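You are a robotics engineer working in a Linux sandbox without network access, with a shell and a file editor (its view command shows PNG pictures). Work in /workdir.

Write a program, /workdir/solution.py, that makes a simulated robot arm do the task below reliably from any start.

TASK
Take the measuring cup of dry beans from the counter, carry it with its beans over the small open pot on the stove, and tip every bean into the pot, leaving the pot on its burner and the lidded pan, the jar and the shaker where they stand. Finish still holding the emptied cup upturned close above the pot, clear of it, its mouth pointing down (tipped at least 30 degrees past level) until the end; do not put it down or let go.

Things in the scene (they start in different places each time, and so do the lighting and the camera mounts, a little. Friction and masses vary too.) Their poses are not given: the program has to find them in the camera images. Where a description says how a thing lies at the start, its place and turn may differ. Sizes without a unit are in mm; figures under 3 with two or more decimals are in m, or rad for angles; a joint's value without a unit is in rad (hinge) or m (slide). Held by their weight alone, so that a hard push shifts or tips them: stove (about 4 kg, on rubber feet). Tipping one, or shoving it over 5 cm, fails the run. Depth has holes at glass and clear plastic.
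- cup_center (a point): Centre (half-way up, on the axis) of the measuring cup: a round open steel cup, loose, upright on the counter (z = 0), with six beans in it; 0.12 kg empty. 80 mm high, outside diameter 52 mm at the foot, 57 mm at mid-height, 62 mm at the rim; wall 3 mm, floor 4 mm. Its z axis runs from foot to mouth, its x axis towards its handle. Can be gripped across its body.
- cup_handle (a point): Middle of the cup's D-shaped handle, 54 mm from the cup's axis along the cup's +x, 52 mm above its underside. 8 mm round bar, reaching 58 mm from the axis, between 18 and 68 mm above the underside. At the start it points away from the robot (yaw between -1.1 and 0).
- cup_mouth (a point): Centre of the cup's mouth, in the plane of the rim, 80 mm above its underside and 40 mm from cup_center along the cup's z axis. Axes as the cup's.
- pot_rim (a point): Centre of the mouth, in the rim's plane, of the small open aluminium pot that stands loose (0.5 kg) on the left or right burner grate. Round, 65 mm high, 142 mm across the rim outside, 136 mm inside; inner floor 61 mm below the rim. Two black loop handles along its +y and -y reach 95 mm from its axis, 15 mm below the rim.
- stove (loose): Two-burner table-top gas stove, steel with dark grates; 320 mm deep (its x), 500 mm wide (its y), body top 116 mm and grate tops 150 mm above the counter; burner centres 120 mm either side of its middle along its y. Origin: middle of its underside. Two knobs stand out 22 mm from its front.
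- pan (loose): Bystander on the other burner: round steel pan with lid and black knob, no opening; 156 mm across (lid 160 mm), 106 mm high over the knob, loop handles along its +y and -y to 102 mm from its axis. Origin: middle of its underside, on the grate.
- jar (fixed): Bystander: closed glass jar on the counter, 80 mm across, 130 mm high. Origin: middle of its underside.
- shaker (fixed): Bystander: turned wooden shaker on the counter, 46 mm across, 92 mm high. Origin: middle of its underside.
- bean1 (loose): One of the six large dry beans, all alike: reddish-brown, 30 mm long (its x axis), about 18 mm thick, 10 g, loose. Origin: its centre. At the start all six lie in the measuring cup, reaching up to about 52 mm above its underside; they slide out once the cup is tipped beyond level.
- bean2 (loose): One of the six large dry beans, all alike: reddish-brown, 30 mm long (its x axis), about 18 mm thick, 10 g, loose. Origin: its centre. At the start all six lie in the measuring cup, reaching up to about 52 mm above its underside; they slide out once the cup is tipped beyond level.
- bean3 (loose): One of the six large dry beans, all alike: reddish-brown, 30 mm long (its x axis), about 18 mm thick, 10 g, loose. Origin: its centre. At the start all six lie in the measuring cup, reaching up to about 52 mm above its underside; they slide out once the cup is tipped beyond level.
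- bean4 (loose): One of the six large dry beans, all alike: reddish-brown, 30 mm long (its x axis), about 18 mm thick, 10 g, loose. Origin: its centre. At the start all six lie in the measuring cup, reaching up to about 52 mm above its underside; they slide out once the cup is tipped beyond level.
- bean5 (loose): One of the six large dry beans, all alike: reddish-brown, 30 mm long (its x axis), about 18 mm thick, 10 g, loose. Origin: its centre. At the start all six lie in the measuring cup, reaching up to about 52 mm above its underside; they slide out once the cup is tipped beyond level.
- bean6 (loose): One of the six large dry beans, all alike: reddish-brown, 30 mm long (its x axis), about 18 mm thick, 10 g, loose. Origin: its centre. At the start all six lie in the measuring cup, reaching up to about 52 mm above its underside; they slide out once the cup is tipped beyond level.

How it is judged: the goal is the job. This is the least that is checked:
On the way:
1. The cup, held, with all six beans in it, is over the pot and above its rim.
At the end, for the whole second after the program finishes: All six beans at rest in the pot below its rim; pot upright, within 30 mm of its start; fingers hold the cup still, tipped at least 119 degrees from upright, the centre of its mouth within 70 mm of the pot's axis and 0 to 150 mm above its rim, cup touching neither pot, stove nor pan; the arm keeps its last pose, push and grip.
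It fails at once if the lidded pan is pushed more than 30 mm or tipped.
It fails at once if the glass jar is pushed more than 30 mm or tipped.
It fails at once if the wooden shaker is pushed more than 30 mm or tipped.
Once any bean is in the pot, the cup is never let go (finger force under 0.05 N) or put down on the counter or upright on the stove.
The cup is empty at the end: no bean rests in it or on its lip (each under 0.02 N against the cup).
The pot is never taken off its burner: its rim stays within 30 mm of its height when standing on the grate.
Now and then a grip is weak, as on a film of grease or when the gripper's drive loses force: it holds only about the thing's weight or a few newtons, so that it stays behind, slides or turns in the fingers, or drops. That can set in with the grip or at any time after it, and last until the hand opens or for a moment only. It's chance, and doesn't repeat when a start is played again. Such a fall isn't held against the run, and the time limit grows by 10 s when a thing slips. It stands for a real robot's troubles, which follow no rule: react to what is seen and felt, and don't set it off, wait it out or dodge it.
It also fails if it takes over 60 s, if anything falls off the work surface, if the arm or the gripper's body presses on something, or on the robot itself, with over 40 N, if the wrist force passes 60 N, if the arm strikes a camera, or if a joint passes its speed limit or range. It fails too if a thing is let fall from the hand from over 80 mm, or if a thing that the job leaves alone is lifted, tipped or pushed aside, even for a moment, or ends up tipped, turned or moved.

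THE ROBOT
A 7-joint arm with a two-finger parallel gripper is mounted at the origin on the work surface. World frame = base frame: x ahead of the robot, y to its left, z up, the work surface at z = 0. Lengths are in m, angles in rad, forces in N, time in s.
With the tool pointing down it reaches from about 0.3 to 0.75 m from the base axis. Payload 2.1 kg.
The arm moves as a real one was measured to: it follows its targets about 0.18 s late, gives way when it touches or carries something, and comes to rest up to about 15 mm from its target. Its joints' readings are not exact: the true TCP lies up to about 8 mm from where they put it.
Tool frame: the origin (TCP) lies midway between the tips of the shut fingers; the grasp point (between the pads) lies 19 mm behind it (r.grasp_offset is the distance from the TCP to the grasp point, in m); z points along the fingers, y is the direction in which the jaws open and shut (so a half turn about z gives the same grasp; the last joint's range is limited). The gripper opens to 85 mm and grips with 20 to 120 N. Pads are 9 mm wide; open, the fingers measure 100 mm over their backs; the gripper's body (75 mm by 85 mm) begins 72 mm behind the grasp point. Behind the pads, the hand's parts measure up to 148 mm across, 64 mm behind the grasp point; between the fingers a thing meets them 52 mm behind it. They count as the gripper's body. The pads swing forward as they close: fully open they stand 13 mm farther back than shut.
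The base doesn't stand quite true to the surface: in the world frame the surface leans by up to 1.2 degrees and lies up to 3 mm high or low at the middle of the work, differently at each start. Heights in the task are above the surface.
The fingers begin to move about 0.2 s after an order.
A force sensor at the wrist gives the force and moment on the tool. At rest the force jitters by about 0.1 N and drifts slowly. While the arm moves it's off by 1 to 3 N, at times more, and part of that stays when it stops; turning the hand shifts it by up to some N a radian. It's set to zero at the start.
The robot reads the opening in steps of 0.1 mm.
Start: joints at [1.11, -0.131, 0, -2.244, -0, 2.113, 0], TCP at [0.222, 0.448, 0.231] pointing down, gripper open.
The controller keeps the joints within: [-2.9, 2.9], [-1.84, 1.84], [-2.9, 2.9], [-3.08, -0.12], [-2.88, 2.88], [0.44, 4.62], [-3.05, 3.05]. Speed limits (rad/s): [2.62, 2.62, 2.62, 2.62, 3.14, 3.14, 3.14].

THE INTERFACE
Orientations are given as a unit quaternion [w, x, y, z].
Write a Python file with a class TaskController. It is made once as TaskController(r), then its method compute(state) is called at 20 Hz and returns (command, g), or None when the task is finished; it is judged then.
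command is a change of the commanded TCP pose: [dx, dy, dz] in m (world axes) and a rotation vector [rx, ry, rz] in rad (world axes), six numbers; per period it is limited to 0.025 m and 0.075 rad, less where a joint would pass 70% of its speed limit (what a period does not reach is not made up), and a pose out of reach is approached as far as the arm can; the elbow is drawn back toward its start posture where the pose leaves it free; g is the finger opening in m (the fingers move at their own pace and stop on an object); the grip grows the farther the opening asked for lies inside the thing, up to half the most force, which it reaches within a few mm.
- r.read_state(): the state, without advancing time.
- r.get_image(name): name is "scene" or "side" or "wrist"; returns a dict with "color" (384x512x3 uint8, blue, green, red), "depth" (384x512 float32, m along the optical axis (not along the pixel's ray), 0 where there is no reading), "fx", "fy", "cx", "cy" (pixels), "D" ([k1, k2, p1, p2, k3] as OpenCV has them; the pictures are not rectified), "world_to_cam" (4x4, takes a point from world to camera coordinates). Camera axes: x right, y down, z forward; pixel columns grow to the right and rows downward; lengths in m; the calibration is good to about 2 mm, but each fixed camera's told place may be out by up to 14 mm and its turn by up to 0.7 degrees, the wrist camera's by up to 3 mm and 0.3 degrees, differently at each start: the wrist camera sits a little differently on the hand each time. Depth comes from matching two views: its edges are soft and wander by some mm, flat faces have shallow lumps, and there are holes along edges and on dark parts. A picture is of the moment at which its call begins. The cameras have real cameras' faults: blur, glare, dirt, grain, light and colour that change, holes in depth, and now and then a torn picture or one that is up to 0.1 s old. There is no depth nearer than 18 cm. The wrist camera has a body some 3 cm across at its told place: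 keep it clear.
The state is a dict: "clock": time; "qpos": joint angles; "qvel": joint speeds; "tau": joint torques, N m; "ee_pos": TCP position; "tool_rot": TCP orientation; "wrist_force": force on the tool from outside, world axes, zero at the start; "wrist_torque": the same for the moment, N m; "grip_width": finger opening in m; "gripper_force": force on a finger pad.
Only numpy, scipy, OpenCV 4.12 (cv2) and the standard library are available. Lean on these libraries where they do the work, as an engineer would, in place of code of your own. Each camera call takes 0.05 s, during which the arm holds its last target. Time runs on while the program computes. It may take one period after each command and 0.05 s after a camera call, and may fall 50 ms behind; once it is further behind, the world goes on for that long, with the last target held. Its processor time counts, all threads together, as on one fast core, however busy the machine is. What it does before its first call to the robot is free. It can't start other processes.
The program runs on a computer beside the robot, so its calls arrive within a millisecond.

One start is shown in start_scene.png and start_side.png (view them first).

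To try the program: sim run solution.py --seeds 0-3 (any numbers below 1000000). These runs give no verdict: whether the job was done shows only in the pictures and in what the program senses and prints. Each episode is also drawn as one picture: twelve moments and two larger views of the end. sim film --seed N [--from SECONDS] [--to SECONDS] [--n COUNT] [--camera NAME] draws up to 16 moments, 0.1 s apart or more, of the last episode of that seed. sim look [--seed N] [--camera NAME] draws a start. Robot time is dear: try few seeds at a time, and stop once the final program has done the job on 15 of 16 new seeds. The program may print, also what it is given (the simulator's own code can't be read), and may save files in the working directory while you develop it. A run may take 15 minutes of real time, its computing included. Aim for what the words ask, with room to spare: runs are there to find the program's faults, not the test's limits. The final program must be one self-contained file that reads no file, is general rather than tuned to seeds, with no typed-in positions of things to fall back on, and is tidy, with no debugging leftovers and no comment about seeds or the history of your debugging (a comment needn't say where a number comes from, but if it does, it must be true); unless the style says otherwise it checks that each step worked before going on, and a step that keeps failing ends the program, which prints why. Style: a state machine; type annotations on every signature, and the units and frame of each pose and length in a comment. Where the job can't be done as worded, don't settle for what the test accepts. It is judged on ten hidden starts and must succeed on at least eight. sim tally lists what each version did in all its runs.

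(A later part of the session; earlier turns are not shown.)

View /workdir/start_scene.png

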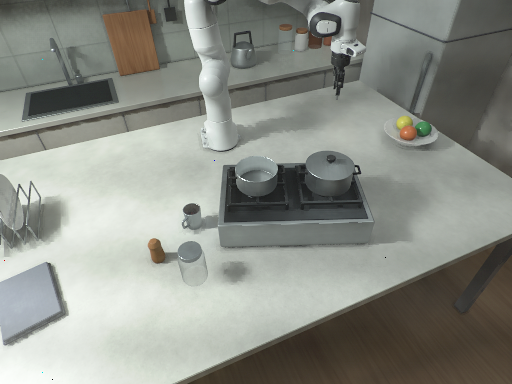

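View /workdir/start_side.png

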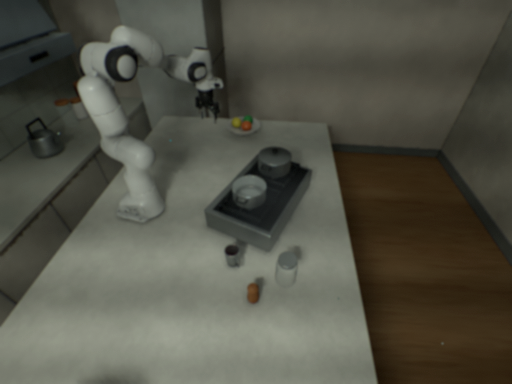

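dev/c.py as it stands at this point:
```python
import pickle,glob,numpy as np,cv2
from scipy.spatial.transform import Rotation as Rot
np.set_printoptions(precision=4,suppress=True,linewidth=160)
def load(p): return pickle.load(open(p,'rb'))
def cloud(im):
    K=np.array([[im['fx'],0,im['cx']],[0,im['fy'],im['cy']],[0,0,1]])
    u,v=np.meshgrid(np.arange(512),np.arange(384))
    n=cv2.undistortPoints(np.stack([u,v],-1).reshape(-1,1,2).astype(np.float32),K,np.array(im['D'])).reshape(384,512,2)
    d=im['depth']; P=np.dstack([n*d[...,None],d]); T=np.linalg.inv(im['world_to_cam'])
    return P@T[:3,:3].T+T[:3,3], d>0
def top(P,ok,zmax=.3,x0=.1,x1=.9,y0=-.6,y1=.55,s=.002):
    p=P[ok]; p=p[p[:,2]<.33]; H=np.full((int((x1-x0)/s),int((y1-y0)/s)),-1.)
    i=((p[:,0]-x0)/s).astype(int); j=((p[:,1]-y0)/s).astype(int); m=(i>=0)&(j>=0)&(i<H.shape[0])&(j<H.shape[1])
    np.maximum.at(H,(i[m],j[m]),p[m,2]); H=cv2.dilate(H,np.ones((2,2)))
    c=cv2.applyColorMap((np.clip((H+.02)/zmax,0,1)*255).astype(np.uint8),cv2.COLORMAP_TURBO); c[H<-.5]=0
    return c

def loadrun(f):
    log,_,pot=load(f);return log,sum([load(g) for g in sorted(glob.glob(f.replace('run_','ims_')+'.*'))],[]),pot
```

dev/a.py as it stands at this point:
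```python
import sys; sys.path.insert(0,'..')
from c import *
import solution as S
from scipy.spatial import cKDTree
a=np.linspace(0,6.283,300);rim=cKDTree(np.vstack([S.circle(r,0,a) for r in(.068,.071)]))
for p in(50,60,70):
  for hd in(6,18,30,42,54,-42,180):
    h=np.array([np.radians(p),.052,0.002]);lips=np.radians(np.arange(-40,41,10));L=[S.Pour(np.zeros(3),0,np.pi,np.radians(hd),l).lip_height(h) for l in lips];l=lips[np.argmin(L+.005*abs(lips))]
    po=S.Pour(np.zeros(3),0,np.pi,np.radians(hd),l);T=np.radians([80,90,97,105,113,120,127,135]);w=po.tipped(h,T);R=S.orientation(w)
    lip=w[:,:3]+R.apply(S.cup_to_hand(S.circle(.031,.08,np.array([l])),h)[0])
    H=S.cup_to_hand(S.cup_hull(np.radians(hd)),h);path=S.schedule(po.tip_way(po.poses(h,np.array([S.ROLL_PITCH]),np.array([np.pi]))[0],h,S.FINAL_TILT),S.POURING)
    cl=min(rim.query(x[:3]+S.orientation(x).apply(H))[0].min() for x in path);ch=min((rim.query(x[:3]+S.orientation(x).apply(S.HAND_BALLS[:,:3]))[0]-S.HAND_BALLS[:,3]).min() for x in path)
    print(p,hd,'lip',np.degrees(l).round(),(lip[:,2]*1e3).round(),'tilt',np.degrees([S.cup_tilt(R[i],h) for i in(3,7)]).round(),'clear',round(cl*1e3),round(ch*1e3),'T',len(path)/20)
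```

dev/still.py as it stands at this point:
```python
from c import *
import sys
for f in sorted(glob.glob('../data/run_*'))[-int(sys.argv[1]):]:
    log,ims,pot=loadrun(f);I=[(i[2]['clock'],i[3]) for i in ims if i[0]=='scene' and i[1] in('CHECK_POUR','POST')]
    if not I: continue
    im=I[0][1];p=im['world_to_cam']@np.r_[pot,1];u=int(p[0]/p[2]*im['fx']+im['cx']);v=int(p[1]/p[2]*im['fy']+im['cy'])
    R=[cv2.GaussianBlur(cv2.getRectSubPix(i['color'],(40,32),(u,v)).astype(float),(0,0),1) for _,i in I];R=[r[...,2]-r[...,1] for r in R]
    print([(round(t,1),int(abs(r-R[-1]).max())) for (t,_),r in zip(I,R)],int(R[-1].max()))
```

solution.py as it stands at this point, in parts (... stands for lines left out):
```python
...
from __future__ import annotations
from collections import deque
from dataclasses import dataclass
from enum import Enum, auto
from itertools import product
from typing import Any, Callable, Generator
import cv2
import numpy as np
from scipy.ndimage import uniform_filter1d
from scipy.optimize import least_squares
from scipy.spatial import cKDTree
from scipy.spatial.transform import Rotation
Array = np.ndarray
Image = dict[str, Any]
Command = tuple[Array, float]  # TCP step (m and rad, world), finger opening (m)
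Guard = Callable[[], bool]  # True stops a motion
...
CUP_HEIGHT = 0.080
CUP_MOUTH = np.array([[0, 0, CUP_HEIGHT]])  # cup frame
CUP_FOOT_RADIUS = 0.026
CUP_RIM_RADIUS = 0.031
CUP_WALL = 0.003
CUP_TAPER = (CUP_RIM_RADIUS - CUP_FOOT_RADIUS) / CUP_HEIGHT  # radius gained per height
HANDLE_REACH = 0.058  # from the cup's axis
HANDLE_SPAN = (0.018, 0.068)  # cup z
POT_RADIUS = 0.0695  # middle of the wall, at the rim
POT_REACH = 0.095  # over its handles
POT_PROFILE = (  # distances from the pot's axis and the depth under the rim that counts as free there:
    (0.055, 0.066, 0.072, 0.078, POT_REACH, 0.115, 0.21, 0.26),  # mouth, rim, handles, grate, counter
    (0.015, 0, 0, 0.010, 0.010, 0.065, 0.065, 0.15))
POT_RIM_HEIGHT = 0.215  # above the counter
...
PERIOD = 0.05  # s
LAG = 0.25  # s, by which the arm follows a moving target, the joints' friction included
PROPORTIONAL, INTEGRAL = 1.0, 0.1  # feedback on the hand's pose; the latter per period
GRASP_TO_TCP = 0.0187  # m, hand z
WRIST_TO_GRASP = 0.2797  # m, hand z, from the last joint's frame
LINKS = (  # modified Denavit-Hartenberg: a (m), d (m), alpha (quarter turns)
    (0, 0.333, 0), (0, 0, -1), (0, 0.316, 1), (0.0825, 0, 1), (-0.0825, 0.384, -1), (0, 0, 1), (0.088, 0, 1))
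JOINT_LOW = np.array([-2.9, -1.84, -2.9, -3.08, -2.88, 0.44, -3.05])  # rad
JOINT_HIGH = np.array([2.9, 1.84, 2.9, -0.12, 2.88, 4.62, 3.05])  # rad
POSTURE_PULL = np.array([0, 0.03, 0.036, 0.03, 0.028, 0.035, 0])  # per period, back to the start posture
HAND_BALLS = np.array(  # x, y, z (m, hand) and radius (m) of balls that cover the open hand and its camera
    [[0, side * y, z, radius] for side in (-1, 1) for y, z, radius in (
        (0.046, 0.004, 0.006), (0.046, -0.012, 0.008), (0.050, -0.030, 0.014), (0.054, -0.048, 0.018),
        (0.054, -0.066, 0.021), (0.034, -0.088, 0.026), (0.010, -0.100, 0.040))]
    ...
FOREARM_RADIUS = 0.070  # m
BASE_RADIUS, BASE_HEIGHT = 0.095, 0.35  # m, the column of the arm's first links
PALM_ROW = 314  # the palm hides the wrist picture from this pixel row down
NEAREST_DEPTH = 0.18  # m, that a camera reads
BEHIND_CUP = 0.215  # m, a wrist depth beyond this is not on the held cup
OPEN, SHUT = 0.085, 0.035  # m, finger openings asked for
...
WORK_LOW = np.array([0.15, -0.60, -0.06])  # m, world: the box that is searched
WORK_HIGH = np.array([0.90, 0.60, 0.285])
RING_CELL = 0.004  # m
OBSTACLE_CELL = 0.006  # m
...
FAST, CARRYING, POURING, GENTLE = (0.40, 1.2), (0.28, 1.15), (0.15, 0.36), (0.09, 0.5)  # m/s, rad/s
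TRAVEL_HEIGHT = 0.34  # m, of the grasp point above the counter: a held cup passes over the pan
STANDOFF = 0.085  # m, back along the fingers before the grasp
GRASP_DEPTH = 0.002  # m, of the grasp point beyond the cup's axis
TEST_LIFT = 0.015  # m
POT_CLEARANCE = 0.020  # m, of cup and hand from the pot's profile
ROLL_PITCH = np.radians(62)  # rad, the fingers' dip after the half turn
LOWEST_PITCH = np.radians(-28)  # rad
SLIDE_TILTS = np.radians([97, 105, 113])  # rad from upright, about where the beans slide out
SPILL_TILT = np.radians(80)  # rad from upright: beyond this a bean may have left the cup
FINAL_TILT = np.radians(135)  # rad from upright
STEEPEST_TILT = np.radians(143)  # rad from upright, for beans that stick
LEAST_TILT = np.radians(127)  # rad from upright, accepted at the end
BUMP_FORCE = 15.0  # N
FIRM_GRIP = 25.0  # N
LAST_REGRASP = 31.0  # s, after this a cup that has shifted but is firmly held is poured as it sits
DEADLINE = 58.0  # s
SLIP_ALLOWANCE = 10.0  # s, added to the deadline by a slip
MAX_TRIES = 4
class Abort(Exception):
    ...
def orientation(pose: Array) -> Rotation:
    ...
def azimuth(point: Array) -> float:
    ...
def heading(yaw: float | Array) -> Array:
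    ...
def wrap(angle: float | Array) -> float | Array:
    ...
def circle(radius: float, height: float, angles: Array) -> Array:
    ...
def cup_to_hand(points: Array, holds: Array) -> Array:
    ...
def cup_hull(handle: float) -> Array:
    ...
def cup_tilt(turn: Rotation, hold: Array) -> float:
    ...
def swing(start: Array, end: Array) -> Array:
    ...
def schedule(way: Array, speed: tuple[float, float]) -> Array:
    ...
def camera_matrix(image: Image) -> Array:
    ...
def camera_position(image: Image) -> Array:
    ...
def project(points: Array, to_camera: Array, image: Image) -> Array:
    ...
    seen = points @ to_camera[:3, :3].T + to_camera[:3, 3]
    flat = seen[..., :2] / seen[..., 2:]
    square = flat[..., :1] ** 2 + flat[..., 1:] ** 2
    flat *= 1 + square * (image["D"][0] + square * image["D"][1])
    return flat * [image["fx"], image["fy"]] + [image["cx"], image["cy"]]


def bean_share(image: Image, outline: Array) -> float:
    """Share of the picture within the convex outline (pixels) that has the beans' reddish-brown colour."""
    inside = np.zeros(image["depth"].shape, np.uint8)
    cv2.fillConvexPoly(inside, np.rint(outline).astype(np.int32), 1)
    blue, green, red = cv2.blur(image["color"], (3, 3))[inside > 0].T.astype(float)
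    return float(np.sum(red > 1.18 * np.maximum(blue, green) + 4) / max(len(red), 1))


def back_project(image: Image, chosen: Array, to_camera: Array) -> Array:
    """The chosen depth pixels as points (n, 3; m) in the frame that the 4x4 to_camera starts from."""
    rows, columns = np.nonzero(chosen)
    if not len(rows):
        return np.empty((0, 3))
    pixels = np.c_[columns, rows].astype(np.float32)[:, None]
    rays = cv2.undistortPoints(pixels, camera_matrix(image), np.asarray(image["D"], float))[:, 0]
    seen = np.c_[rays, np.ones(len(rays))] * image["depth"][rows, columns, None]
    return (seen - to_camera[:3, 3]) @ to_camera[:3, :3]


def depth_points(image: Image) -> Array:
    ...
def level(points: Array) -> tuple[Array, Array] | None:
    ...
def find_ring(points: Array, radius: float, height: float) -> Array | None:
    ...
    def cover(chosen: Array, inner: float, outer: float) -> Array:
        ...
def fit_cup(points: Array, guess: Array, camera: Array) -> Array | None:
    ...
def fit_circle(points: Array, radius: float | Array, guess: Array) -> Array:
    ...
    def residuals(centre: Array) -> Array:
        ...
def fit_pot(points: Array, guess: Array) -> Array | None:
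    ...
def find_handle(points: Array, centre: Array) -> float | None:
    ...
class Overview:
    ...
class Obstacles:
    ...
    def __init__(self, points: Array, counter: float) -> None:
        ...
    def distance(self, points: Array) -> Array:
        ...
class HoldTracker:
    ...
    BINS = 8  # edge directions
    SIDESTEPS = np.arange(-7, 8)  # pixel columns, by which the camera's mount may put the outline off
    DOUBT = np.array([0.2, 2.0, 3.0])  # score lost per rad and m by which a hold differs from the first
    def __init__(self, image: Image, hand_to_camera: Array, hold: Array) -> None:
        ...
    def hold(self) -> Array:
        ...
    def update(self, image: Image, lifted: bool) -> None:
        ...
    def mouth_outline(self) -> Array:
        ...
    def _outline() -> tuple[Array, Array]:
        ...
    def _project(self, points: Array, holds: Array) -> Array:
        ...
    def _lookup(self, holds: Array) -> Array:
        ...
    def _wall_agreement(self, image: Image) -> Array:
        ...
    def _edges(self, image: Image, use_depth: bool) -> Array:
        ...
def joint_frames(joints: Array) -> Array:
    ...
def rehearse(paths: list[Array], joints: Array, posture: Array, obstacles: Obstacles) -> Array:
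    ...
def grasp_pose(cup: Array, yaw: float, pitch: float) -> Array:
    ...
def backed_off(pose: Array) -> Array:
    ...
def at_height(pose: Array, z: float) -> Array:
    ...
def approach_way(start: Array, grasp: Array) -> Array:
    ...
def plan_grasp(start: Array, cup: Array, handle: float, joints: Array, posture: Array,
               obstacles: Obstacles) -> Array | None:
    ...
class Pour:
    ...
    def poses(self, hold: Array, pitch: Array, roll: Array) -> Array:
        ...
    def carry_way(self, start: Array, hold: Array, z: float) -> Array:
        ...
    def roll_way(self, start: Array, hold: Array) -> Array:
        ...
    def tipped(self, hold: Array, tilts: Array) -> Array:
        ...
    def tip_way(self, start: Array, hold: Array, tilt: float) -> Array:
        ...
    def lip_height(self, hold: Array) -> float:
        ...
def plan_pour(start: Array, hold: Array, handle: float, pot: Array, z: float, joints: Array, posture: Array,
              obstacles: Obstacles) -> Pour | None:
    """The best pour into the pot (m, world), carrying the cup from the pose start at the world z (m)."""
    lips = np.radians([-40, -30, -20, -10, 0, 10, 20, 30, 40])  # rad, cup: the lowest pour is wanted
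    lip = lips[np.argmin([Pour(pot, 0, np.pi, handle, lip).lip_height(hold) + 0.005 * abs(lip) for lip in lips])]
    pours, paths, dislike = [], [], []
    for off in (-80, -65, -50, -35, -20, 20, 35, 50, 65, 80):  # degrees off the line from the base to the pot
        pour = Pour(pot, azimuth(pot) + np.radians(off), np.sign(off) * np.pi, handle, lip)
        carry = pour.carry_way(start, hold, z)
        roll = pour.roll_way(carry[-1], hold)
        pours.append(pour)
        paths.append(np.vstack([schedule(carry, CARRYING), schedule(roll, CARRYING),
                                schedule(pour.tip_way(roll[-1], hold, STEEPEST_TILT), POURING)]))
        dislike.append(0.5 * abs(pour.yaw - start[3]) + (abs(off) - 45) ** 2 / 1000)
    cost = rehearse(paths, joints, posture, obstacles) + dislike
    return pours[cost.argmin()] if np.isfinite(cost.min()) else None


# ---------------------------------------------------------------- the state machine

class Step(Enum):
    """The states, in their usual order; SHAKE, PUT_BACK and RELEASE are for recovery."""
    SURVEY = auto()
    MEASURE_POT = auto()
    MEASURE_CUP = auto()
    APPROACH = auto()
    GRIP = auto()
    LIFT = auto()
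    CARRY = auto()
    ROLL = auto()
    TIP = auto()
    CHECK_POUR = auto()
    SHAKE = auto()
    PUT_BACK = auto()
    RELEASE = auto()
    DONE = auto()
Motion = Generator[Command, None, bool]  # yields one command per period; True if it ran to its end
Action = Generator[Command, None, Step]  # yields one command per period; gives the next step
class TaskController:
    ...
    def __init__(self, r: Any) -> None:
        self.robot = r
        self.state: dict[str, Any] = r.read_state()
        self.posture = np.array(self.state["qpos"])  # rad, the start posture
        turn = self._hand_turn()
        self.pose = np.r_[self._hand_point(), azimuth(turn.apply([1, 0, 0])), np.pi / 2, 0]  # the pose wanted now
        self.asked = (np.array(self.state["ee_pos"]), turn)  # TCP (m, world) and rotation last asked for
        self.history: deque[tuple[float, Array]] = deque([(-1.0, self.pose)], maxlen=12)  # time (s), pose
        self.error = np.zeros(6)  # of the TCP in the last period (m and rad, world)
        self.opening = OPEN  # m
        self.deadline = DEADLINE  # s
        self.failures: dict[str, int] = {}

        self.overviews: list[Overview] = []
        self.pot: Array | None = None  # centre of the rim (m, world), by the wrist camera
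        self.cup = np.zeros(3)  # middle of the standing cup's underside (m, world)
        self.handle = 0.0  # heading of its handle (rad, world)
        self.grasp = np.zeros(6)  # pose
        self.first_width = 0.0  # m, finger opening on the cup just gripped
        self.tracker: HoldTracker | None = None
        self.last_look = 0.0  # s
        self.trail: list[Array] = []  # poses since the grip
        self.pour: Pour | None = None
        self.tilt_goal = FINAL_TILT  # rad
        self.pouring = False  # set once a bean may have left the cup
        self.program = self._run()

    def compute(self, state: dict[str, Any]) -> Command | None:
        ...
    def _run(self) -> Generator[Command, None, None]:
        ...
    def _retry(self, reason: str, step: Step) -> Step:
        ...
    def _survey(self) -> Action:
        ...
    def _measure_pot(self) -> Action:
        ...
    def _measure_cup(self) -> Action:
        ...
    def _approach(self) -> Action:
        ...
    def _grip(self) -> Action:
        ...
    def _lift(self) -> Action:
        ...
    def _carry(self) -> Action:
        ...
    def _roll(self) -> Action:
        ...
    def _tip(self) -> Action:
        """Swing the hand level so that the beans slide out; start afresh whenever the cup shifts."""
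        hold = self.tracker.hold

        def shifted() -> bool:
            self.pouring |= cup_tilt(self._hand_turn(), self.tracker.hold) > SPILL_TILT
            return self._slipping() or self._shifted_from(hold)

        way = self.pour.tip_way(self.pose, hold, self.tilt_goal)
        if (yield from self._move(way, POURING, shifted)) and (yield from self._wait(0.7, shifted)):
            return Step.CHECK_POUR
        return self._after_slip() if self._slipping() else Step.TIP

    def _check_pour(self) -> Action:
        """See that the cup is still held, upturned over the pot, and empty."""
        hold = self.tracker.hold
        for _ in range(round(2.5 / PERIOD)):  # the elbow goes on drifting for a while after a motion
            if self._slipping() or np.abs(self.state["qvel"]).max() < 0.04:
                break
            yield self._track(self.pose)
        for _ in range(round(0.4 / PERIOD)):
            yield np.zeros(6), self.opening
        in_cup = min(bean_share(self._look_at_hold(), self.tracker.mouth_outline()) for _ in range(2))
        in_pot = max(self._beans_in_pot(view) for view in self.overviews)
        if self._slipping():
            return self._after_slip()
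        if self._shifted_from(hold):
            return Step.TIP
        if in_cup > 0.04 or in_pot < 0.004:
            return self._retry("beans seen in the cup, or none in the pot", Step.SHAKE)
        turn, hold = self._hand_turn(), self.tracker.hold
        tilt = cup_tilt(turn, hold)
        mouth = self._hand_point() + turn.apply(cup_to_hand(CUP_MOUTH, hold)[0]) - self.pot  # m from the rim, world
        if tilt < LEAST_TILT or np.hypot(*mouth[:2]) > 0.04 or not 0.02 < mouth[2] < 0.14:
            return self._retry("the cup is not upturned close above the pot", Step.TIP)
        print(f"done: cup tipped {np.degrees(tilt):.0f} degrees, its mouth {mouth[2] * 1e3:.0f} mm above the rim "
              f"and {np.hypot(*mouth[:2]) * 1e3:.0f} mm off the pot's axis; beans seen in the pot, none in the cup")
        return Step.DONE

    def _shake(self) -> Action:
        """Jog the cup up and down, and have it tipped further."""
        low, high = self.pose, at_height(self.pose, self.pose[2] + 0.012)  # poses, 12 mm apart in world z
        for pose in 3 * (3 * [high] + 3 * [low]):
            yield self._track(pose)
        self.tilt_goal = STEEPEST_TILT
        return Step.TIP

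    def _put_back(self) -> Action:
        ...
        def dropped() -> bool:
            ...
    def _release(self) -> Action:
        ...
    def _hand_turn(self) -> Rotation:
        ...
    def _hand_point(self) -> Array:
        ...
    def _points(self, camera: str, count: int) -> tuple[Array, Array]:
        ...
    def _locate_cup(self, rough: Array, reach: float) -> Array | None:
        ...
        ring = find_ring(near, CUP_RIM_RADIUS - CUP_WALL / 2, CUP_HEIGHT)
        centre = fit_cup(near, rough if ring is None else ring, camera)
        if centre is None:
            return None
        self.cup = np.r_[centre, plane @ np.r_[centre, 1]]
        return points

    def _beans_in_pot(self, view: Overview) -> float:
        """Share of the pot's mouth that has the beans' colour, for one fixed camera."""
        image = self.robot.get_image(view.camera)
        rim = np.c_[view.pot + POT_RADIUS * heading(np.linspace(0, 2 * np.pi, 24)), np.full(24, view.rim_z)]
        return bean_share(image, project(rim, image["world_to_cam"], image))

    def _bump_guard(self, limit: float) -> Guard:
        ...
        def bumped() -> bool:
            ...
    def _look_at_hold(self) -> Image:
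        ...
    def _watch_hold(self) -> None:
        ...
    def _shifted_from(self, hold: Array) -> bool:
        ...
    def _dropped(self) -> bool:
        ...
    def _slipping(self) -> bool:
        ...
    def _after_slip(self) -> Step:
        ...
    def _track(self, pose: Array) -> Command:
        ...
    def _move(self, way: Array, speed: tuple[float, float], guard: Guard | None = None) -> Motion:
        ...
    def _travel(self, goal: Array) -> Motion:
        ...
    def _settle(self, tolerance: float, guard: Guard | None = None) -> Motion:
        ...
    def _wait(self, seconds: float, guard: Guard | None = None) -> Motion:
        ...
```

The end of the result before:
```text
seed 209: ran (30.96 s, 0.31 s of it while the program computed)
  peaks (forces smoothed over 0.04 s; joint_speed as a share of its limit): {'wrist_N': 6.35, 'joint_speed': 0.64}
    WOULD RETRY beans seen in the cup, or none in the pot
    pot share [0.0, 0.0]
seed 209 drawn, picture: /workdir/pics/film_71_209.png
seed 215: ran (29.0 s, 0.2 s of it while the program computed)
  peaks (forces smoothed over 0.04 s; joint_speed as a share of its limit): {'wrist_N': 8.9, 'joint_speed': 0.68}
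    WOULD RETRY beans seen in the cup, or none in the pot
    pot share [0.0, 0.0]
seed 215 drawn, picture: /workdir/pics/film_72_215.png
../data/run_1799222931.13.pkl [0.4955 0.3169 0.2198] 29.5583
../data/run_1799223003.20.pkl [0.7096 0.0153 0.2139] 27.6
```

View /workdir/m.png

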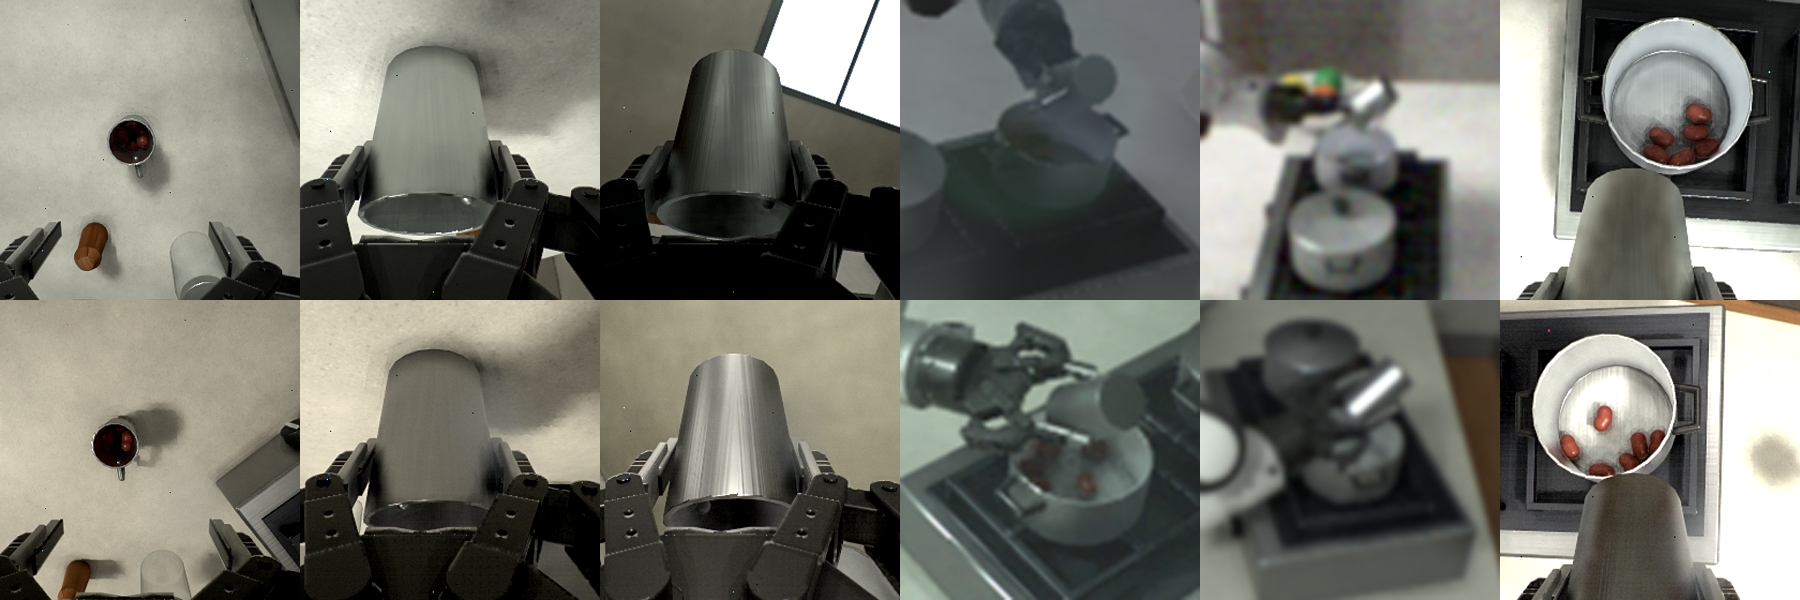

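```bash
cd /workdir; python3 - <<'E'
s=open('solution.py').read()
def rep(a,b):
    global s
    assert s.count(a)==1,(a,s.count(a)); s=s.replace(a,b)
a=s.index("def bean_share(");b=s.index("def back_project(")
s=s[:a]+'''def redness(image: Image, outline: Array) -> Array:
    """Per pixel within the convex outline (pixels), its excess of red over green, relative to its green."""
    inside = np.zeros(image["depth"].shape, np.uint8)
    cv2.fillConvexPoly(inside, np.rint(outline).astype(np.int32), 1)
    _, green, red = cv2.blur(image["color"], (5, 5))[inside > 0].T.astype(float)
    return (red - green) / (green + 20) if len(red) else np.zeros(1)


'''+s[b:]
rep("""        in_cup = min(bean_share(self._look_at_hold(), self.tracker.mouth_outline()) for _ in range(2))
        in_pot = max(self._beans_in_pot(view) for view in self.overviews)
""","""        in_cup = all(self._beans_in_cup() for _ in range(2))
        in_pot = any(self._beans_in_pot(view) for view in self.overviews)
""")
rep("""        if in_cup > 0.04 or in_pot < 0.004:
            return self._retry("beans seen in the cup, or none in the pot", Step.SHAKE)
""","""        if in_cup:
            return self._retry("beans are left in the cup", Step.SHAKE)
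        if not in_pot and not self.shaken:  # haze can hide them, so this is worth one shake only
            return self._retry("no beans can be made out in the pot", Step.SHAKE)
""")
rep('''mm off the pot's axis; beans seen in the pot, none in the cup")''','''mm off the pot's axis; no bean seen in the cup; "
              + ("beans seen in the pot" if in_pot else "UNCONFIRMED: no beans could be made out in the pot"))''')
rep("        self.tilt_goal = STEEPEST_TILT\n","        self.shaken = True\n")
rep("        self.tilt_goal = FINAL_TILT  # rad\n","        self.shaken = False\n")
rep("hold, self.tilt_goal)","hold, STEEPEST_TILT if self.shaken else FINAL_TILT)")
rep('''    def _beans_in_pot(self, view: Overview) -> float:
        """Share of the pot's mouth that has the beans' colour, for one fixed camera."""''','''    def _beans_in_cup(self) -> bool:
        """Whether a new wrist picture shows the beans' reddish-brown in the cup's mouth."""
        return bool(np.mean(redness(self._look_at_hold(), self.tracker.mouth_outline()) > 0.2) > 0.04)

    def _beans_in_pot(self, view: Overview) -> bool:
        """Whether one fixed camera sees spots in the pot that are redder than the rest of it."""''')
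rep('''        return bean_share(image, project(rim, image["world_to_cam"], image))''','''        red = redness(image, project(rim, image["world_to_cam"], image))
        return bool(np.percentile(red, 99) - np.median(red) > 0.07)''')
open('solution.py','w').write(s)
E
awk 'length>120{print FILENAME":"NR}' solution.py; cd dev; cat > a.py <<'E'
import sys; sys.path.insert(0,'..')
from c import *
import solution as S
from multiprocessing import Pool
def go(f):
    log,ims,pot=loadrun(f);o=[]
    for n in('scene','side'):
        I=[i[3] for i in ims if i[0]==n];p,pl=S.level(S.depth_points(I[0]));c=S.find_ring(np.vstack([p,S.level(S.depth_points(I[1]))[0]]),.0695,.215)
        rim=np.c_[c+.0695*S.heading(np.linspace(0,6.28,24)),np.full(24,pl@np.r_[c,1]+.215)]
        for im in(I[0],I[-1]): r=S.redness(im,S.project(rim,im['world_to_cam'],im));o.append(np.percentile(r,99)-np.median(r))
    ol=np.array([[190,305],[250,290],[310,305],[250,314]]);W=lambda st:[np.mean(S.redness(i[3],ol)>.2) for i in ims if i[0]=='wrist' and i[1]==st]
    return o+[max(W('TIP')),max(W('CHECK_POUR'))]
print('scene empty/full, side empty/full, cup while pouring/at end');print(np.array(Pool(4).map(go,sorted(glob.glob('../data/old/run_*'))[2:]+sorted(glob.glob('../data/run_*')))).round(3))
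E
python3 a.py
```

```text
scene empty/full, side empty/full, cup while pouring/at end
[[0.034 0.231 0.049 0.106 0.005 0.   ]
 [0.021 0.302 0.023 0.307 0.095 0.   ]
 [0.017 0.335 0.024 0.209 0.398 0.   ]
 [0.018 0.405 0.034 0.414 0.715 0.   ]
 [0.007 0.456 0.01  0.239 0.274 0.   ]
 [0.04  0.413 0.019 0.312 0.648 0.   ]
 [0.019 0.396 0.021 0.199 0.    0.   ]
 [0.023 0.36  0.02  0.165 0.557 0.   ]
 [0.012 0.379 0.03  0.154 0.482 0.   ]
 [0.014 0.217 0.06  0.087 0.388 0.   ]
 [0.012 0.4   0.028 0.362 0.692 0.   ]
 [0.014 0.265 0.114 0.102 0.425 0.   ]
 [0.033 0.406 0.042 0.281 0.7   0.   ]
 [0.023 0.415 0.02  0.323 0.755 0.   ]
 [0.013 0.149 0.026 0.027 0.728 0.   ]
 [0.054 0.411 0.017 0.226 0.092 0.   ]
 [0.008 0.237 0.039 0.103 0.767 0.   ]
 [0.01  0.377 0.011 0.02  0.483 0.   ]
 [0.014 0.413 0.02  0.49  0.644 0.   ]
 [0.029 0.449 0.039 0.218 0.    0.   ]
 [0.009 0.375 0.015 0.153 0.509 0.   ]
 [0.034 0.342 0.049 0.126 0.334 0.   ]
 [0.02  0.028 0.04  0.059 0.309 0.   ]
 [0.019 0.166 0.025 0.036 0.664 0.   ]]
```

```bash
cd /workdir; sed -i 's/np.median(red) > 0.07/np.median(red) > 0.12/' solution.py; sim run solution.py --seeds 300-307 | grep -v -E "drawn|printed"; sim tally | tail -1
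```

```text
seed 300: ran (28.85 s, 0.2 s of it while the program computed)
  peaks (forces smoothed over 0.04 s; joint_speed as a share of its limit): {'wrist_N': 5.97, 'joint_speed': 0.62}
    done: cup tipped 135 degrees, its mouth 56 mm above the rim and 7 mm off the pot's axis; no bean seen in the cup; beans seen in the pot
seed 301: ran (29.85 s, 0.15 s of it while the program computed)
  peaks (forces smoothed over 0.04 s; joint_speed as a share of its limit): {'wrist_N': 6.56, 'joint_speed': 0.65}
    done: cup tipped 135 degrees, its mouth 65 mm above the rim and 1 mm off the pot's axis; no bean seen in the cup; beans seen in the pot
seed 302: ran (27.05 s, 0.2 s of it while the program computed)
  peaks (forces smoothed over 0.04 s; joint_speed as a share of its limit): {'wrist_N': 6.33, 'joint_speed': 0.62}
    done: cup tipped 133 degrees, its mouth 50 mm above the rim and 7 mm off the pot's axis; no bean seen in the cup; beans seen in the pot
seed 303: ran (29.25 s, 0.1 s of it while the program computed)
  peaks (forces smoothed over 0.04 s; joint_speed as a share of its limit): {'wrist_N': 6.21, 'joint_speed': 0.6}
    done: cup tipped 136 degrees, its mouth 53 mm above the rim and 2 mm off the pot's axis; no bean seen in the cup; beans seen in the pot
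seed 304: ran (27.96 s, 0.26 s of it while the program computed)
  peaks (forces smoothed over 0.04 s; joint_speed as a share of its limit): {'wrist_N': 9.21, 'joint_speed': 0.6}
    done: cup tipped 132 degrees, its mouth 74 mm above the rim and 2 mm off the pot's axis; no bean seen in the cup; beans seen in the pot
seed 305: ran (27.44 s, 0.29 s of it while the program computed)
  peaks (forces smoothed over 0.04 s; joint_speed as a share of its limit): {'wrist_N': 5.77, 'joint_speed': 0.65}
    done: cup tipped 136 degrees, its mouth 50 mm above the rim and 1 mm off the pot's axis; no bean seen in the cup; beans seen in the pot
seed 306: ran (30.33 s, 0.18 s of it while the program computed)
  peaks (forces smoothed over 0.04 s; joint_speed as a share of its limit): {'wrist_N': 5.76, 'joint_speed': 0.62}
    done: cup tipped 135 degrees, its mouth 53 mm above the rim and 4 mm off the pot's axis; no bean seen in the cup; beans seen in the pot
seed 307: ran (29.73 s, 0.23 s of it while the program computed)
  peaks (forces smoothed over 0.04 s; joint_speed as a share of its limit): {'wrist_N': 5.45, 'joint_speed': 0.62}
    done: cup tipped 135 degrees, its mouth 50 mm above the rim and 8 mm off the pot's axis; no bean seen in the cup; beans seen in the pot
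8 run
version 14, solution.py as it stands: 8 runs, on seeds 300-307; peak wrist force 9 N, highest fall 58 mm, largest shift of a thing to be left alone 0 mm
```

```bash
cd /workdir; sim run solution.py --seeds 308-315 | grep -v -E "drawn|printed"; sim tally | tail -1; for s in $(seq 300 315); do sim film --seed $s --from 59 --n 1 --camera scene >/dev/null; done
python3 - <<'E'
import cv2,glob,numpy as np
T=[]
for s in range(300,316):
    a=cv2.imread(glob.glob(f'pics/part_*_{s}.png')[0])[110:310,250:500];f=cv2.imread(glob.glob(f'pics/film_*_{s}.png')[0])
    b=f[675+125:675+285,600+230:600+390];w=f[675+180:675+420,170:410]
    t=np.hstack([cv2.resize(a,(500,400),interpolation=cv2.INTER_CUBIC),np.vstack([cv2.resize(b,(250,250),interpolation=cv2.INTER_CUBIC),cv2.resize(w,(250,150))])]);t=(255*(t/255.)**.75).astype(np.uint8)
    cv2.putText(t,str(s),(4,20),0,.7,(0,255,255),2);T.append(t)
for n in(0,1): cv2.imwrite(f'e{n}.png',np.vstack([np.hstack(T[n*8+i:n*8+i+2]) for i in range(0,8,2)]))
E
```

View /workdir/e0.png

View /workdir/e1.png

```text
seed 308: ran (28.43 s, 0.28 s of it while the program computed)
  peaks (forces smoothed over 0.04 s; joint_speed as a share of its limit): {'wrist_N': 5.69, 'joint_speed': 0.62}
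    done: cup tipped 135 degrees, its mouth 45 mm above the rim and 2 mm off the pot's axis; no bean seen in the cup; beans seen in the pot
seed 309: ran (28.32 s, 0.17 s of it while the program computed)
  peaks (forces smoothed over 0.04 s; joint_speed as a share of its limit): {'wrist_N': 6.02, 'joint_speed': 0.63}
    done: cup tipped 132 degrees, its mouth 57 mm above the rim and 3 mm off the pot's axis; no bean seen in the cup; beans seen in the pot
seed 310: ran (27.99 s, 0.14 s of it while the program computed)
  peaks (forces smoothed over 0.04 s; joint_speed as a share of its limit): {'wrist_N': 7.15, 'joint_speed': 0.67}
    done: cup tipped 135 degrees, its mouth 57 mm above the rim and 0 mm off the pot's axis; no bean seen in the cup; beans seen in the pot
seed 311: ran (27.4 s, 0.15 s of it while the program computed)
  peaks (forces smoothed over 0.04 s; joint_speed as a share of its limit): {'wrist_N': 5.93, 'joint_speed': 0.62}
    done: cup tipped 135 degrees, its mouth 57 mm above the rim and 5 mm off the pot's axis; no bean seen in the cup; beans seen in the pot
seed 312: ran (27.92 s, 0.17 s of it while the program computed)
  peaks (forces smoothed over 0.04 s; joint_speed as a share of its limit): {'wrist_N': 6.88, 'joint_speed': 0.62}
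    done: cup tipped 138 degrees, its mouth 57 mm above the rim and 8 mm off the pot's axis; no bean seen in the cup; beans seen in the pot
seed 313: ran (30.03 s, 0.18 s of it while the program computed)
  peaks (forces smoothed over 0.04 s; joint_speed as a share of its limit): {'wrist_N': 6.81, 'joint_speed': 0.66}
    done: cup tipped 135 degrees, its mouth 66 mm above the rim and 1 mm off the pot's axis; no bean seen in the cup; beans seen in the pot
seed 314: ran (28.49 s, 0.14 s of it while the program computed)
  peaks (forces smoothed over 0.04 s; joint_speed as a share of its limit): {'wrist_N': 5.61, 'joint_speed': 0.63}
    done: cup tipped 135 degrees, its mouth 56 mm above the rim and 4 mm off the pot's axis; no bean seen in the cup; beans seen in the pot
seed 315: ran (28.32 s, 0.17 s of it while the program computed)
  peaks (forces smoothed over 0.04 s; joint_speed as a share of its limit): {'wrist_N': 7.49, 'joint_speed': 0.56}
    done: cup tipped 135 degrees, its mouth 47 mm above the rim and 2 mm off the pot's axis; no bean seen in the cup; beans seen in the pot
8 run
version 14, solution.py as it stands: 16 runs, on seeds 300-315; peak wrist force 9 N, highest fall 61 mm, largest shift of a thing to be left alone 0 mm
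```

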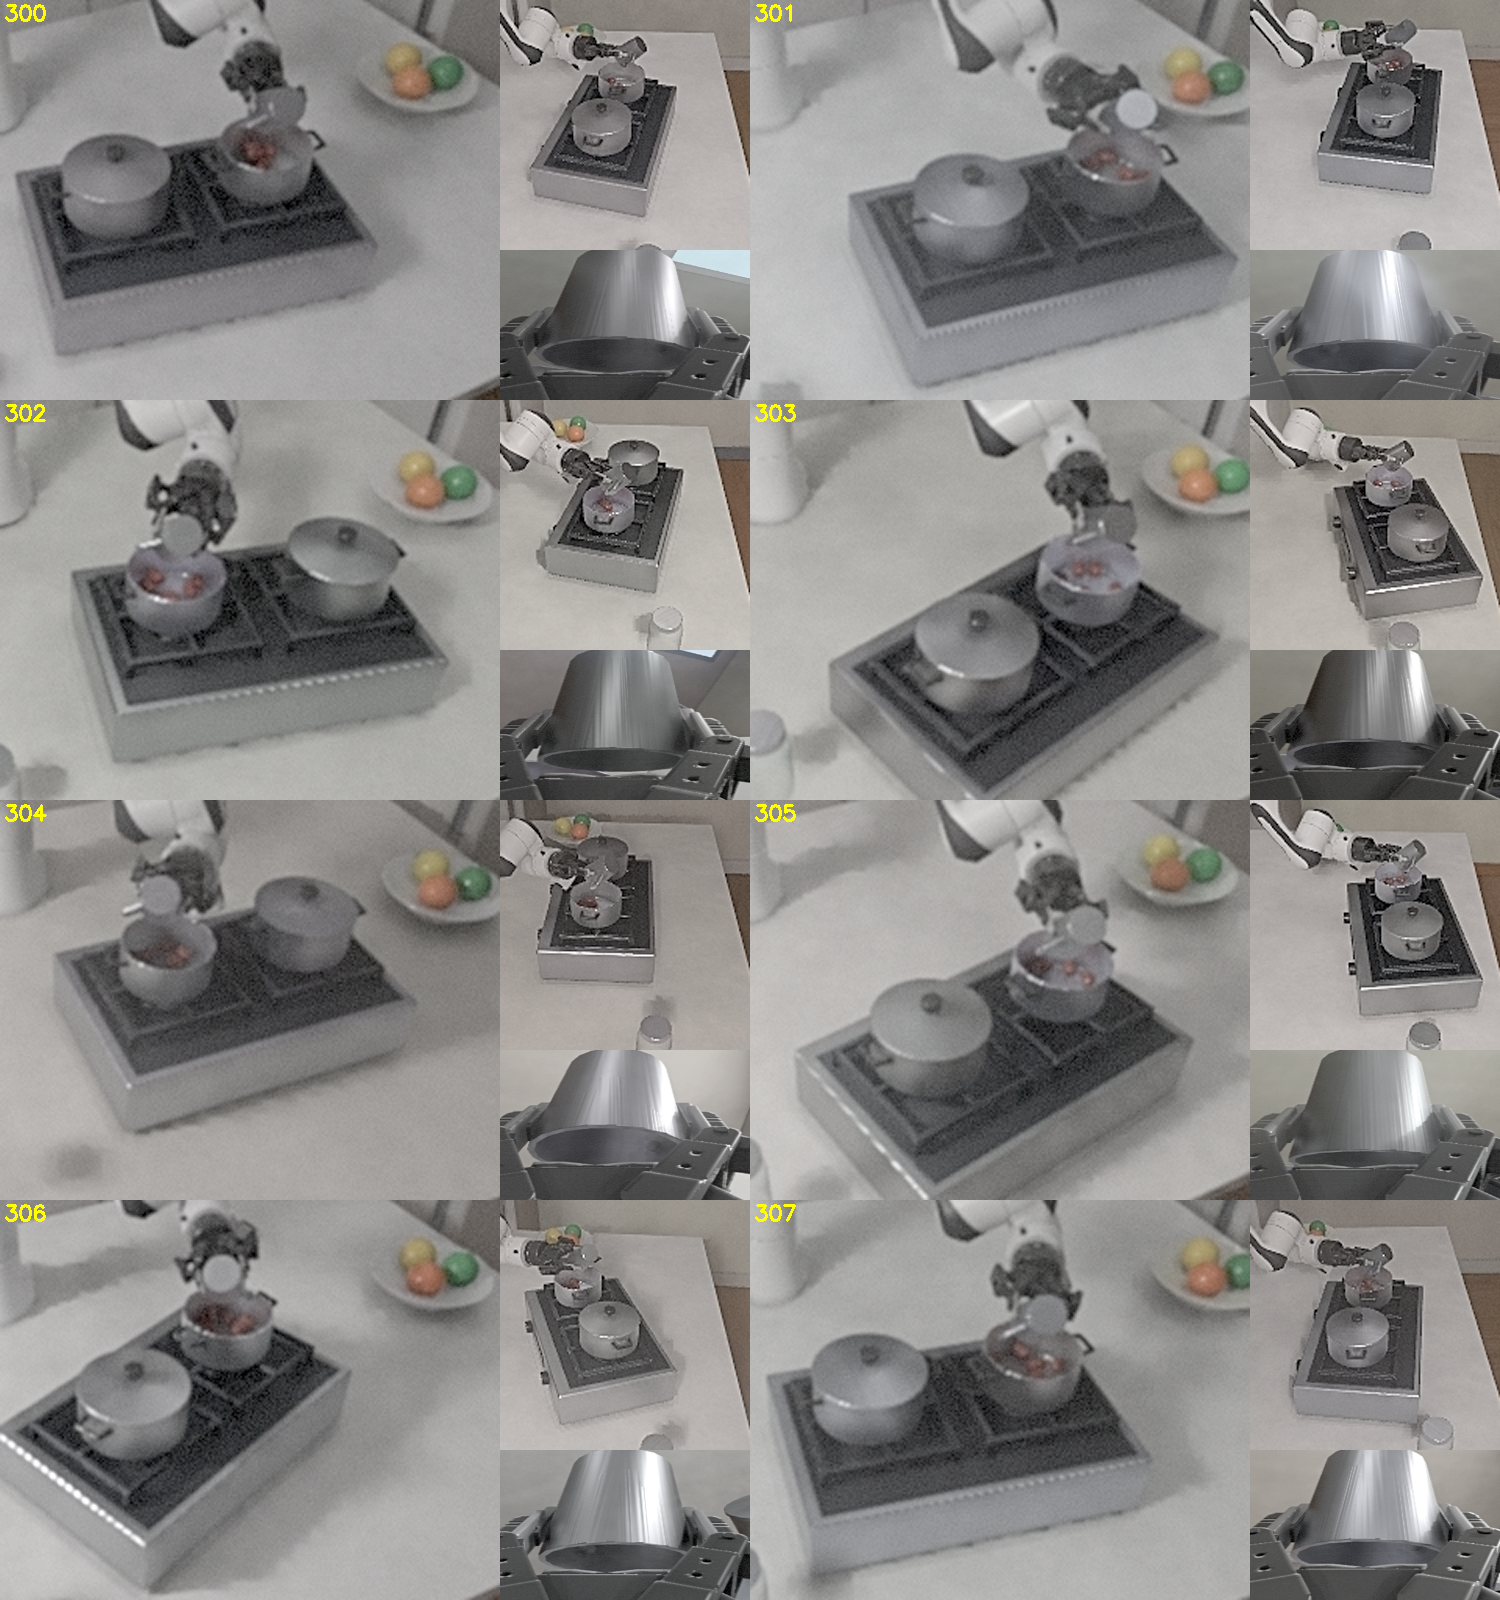

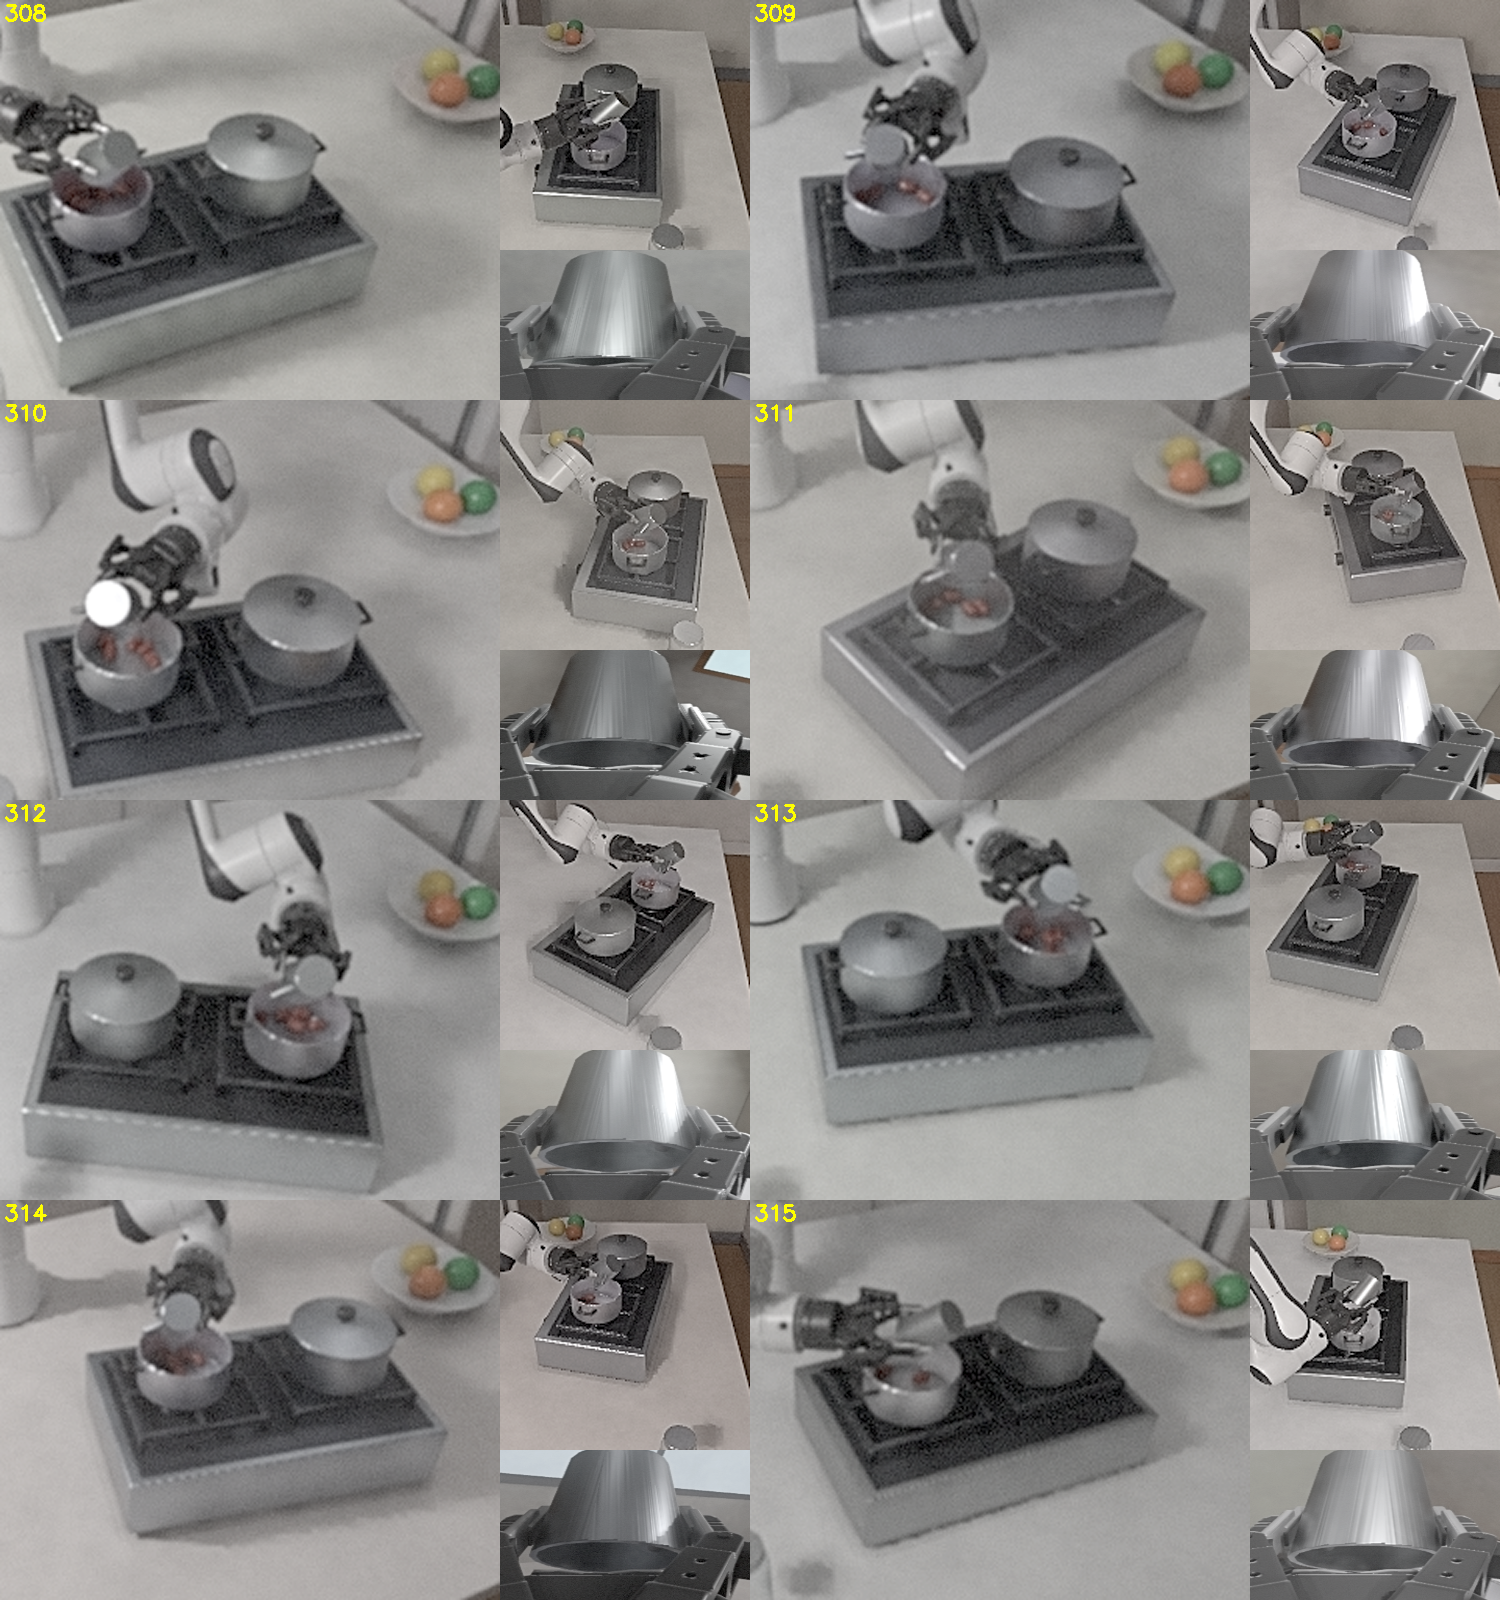

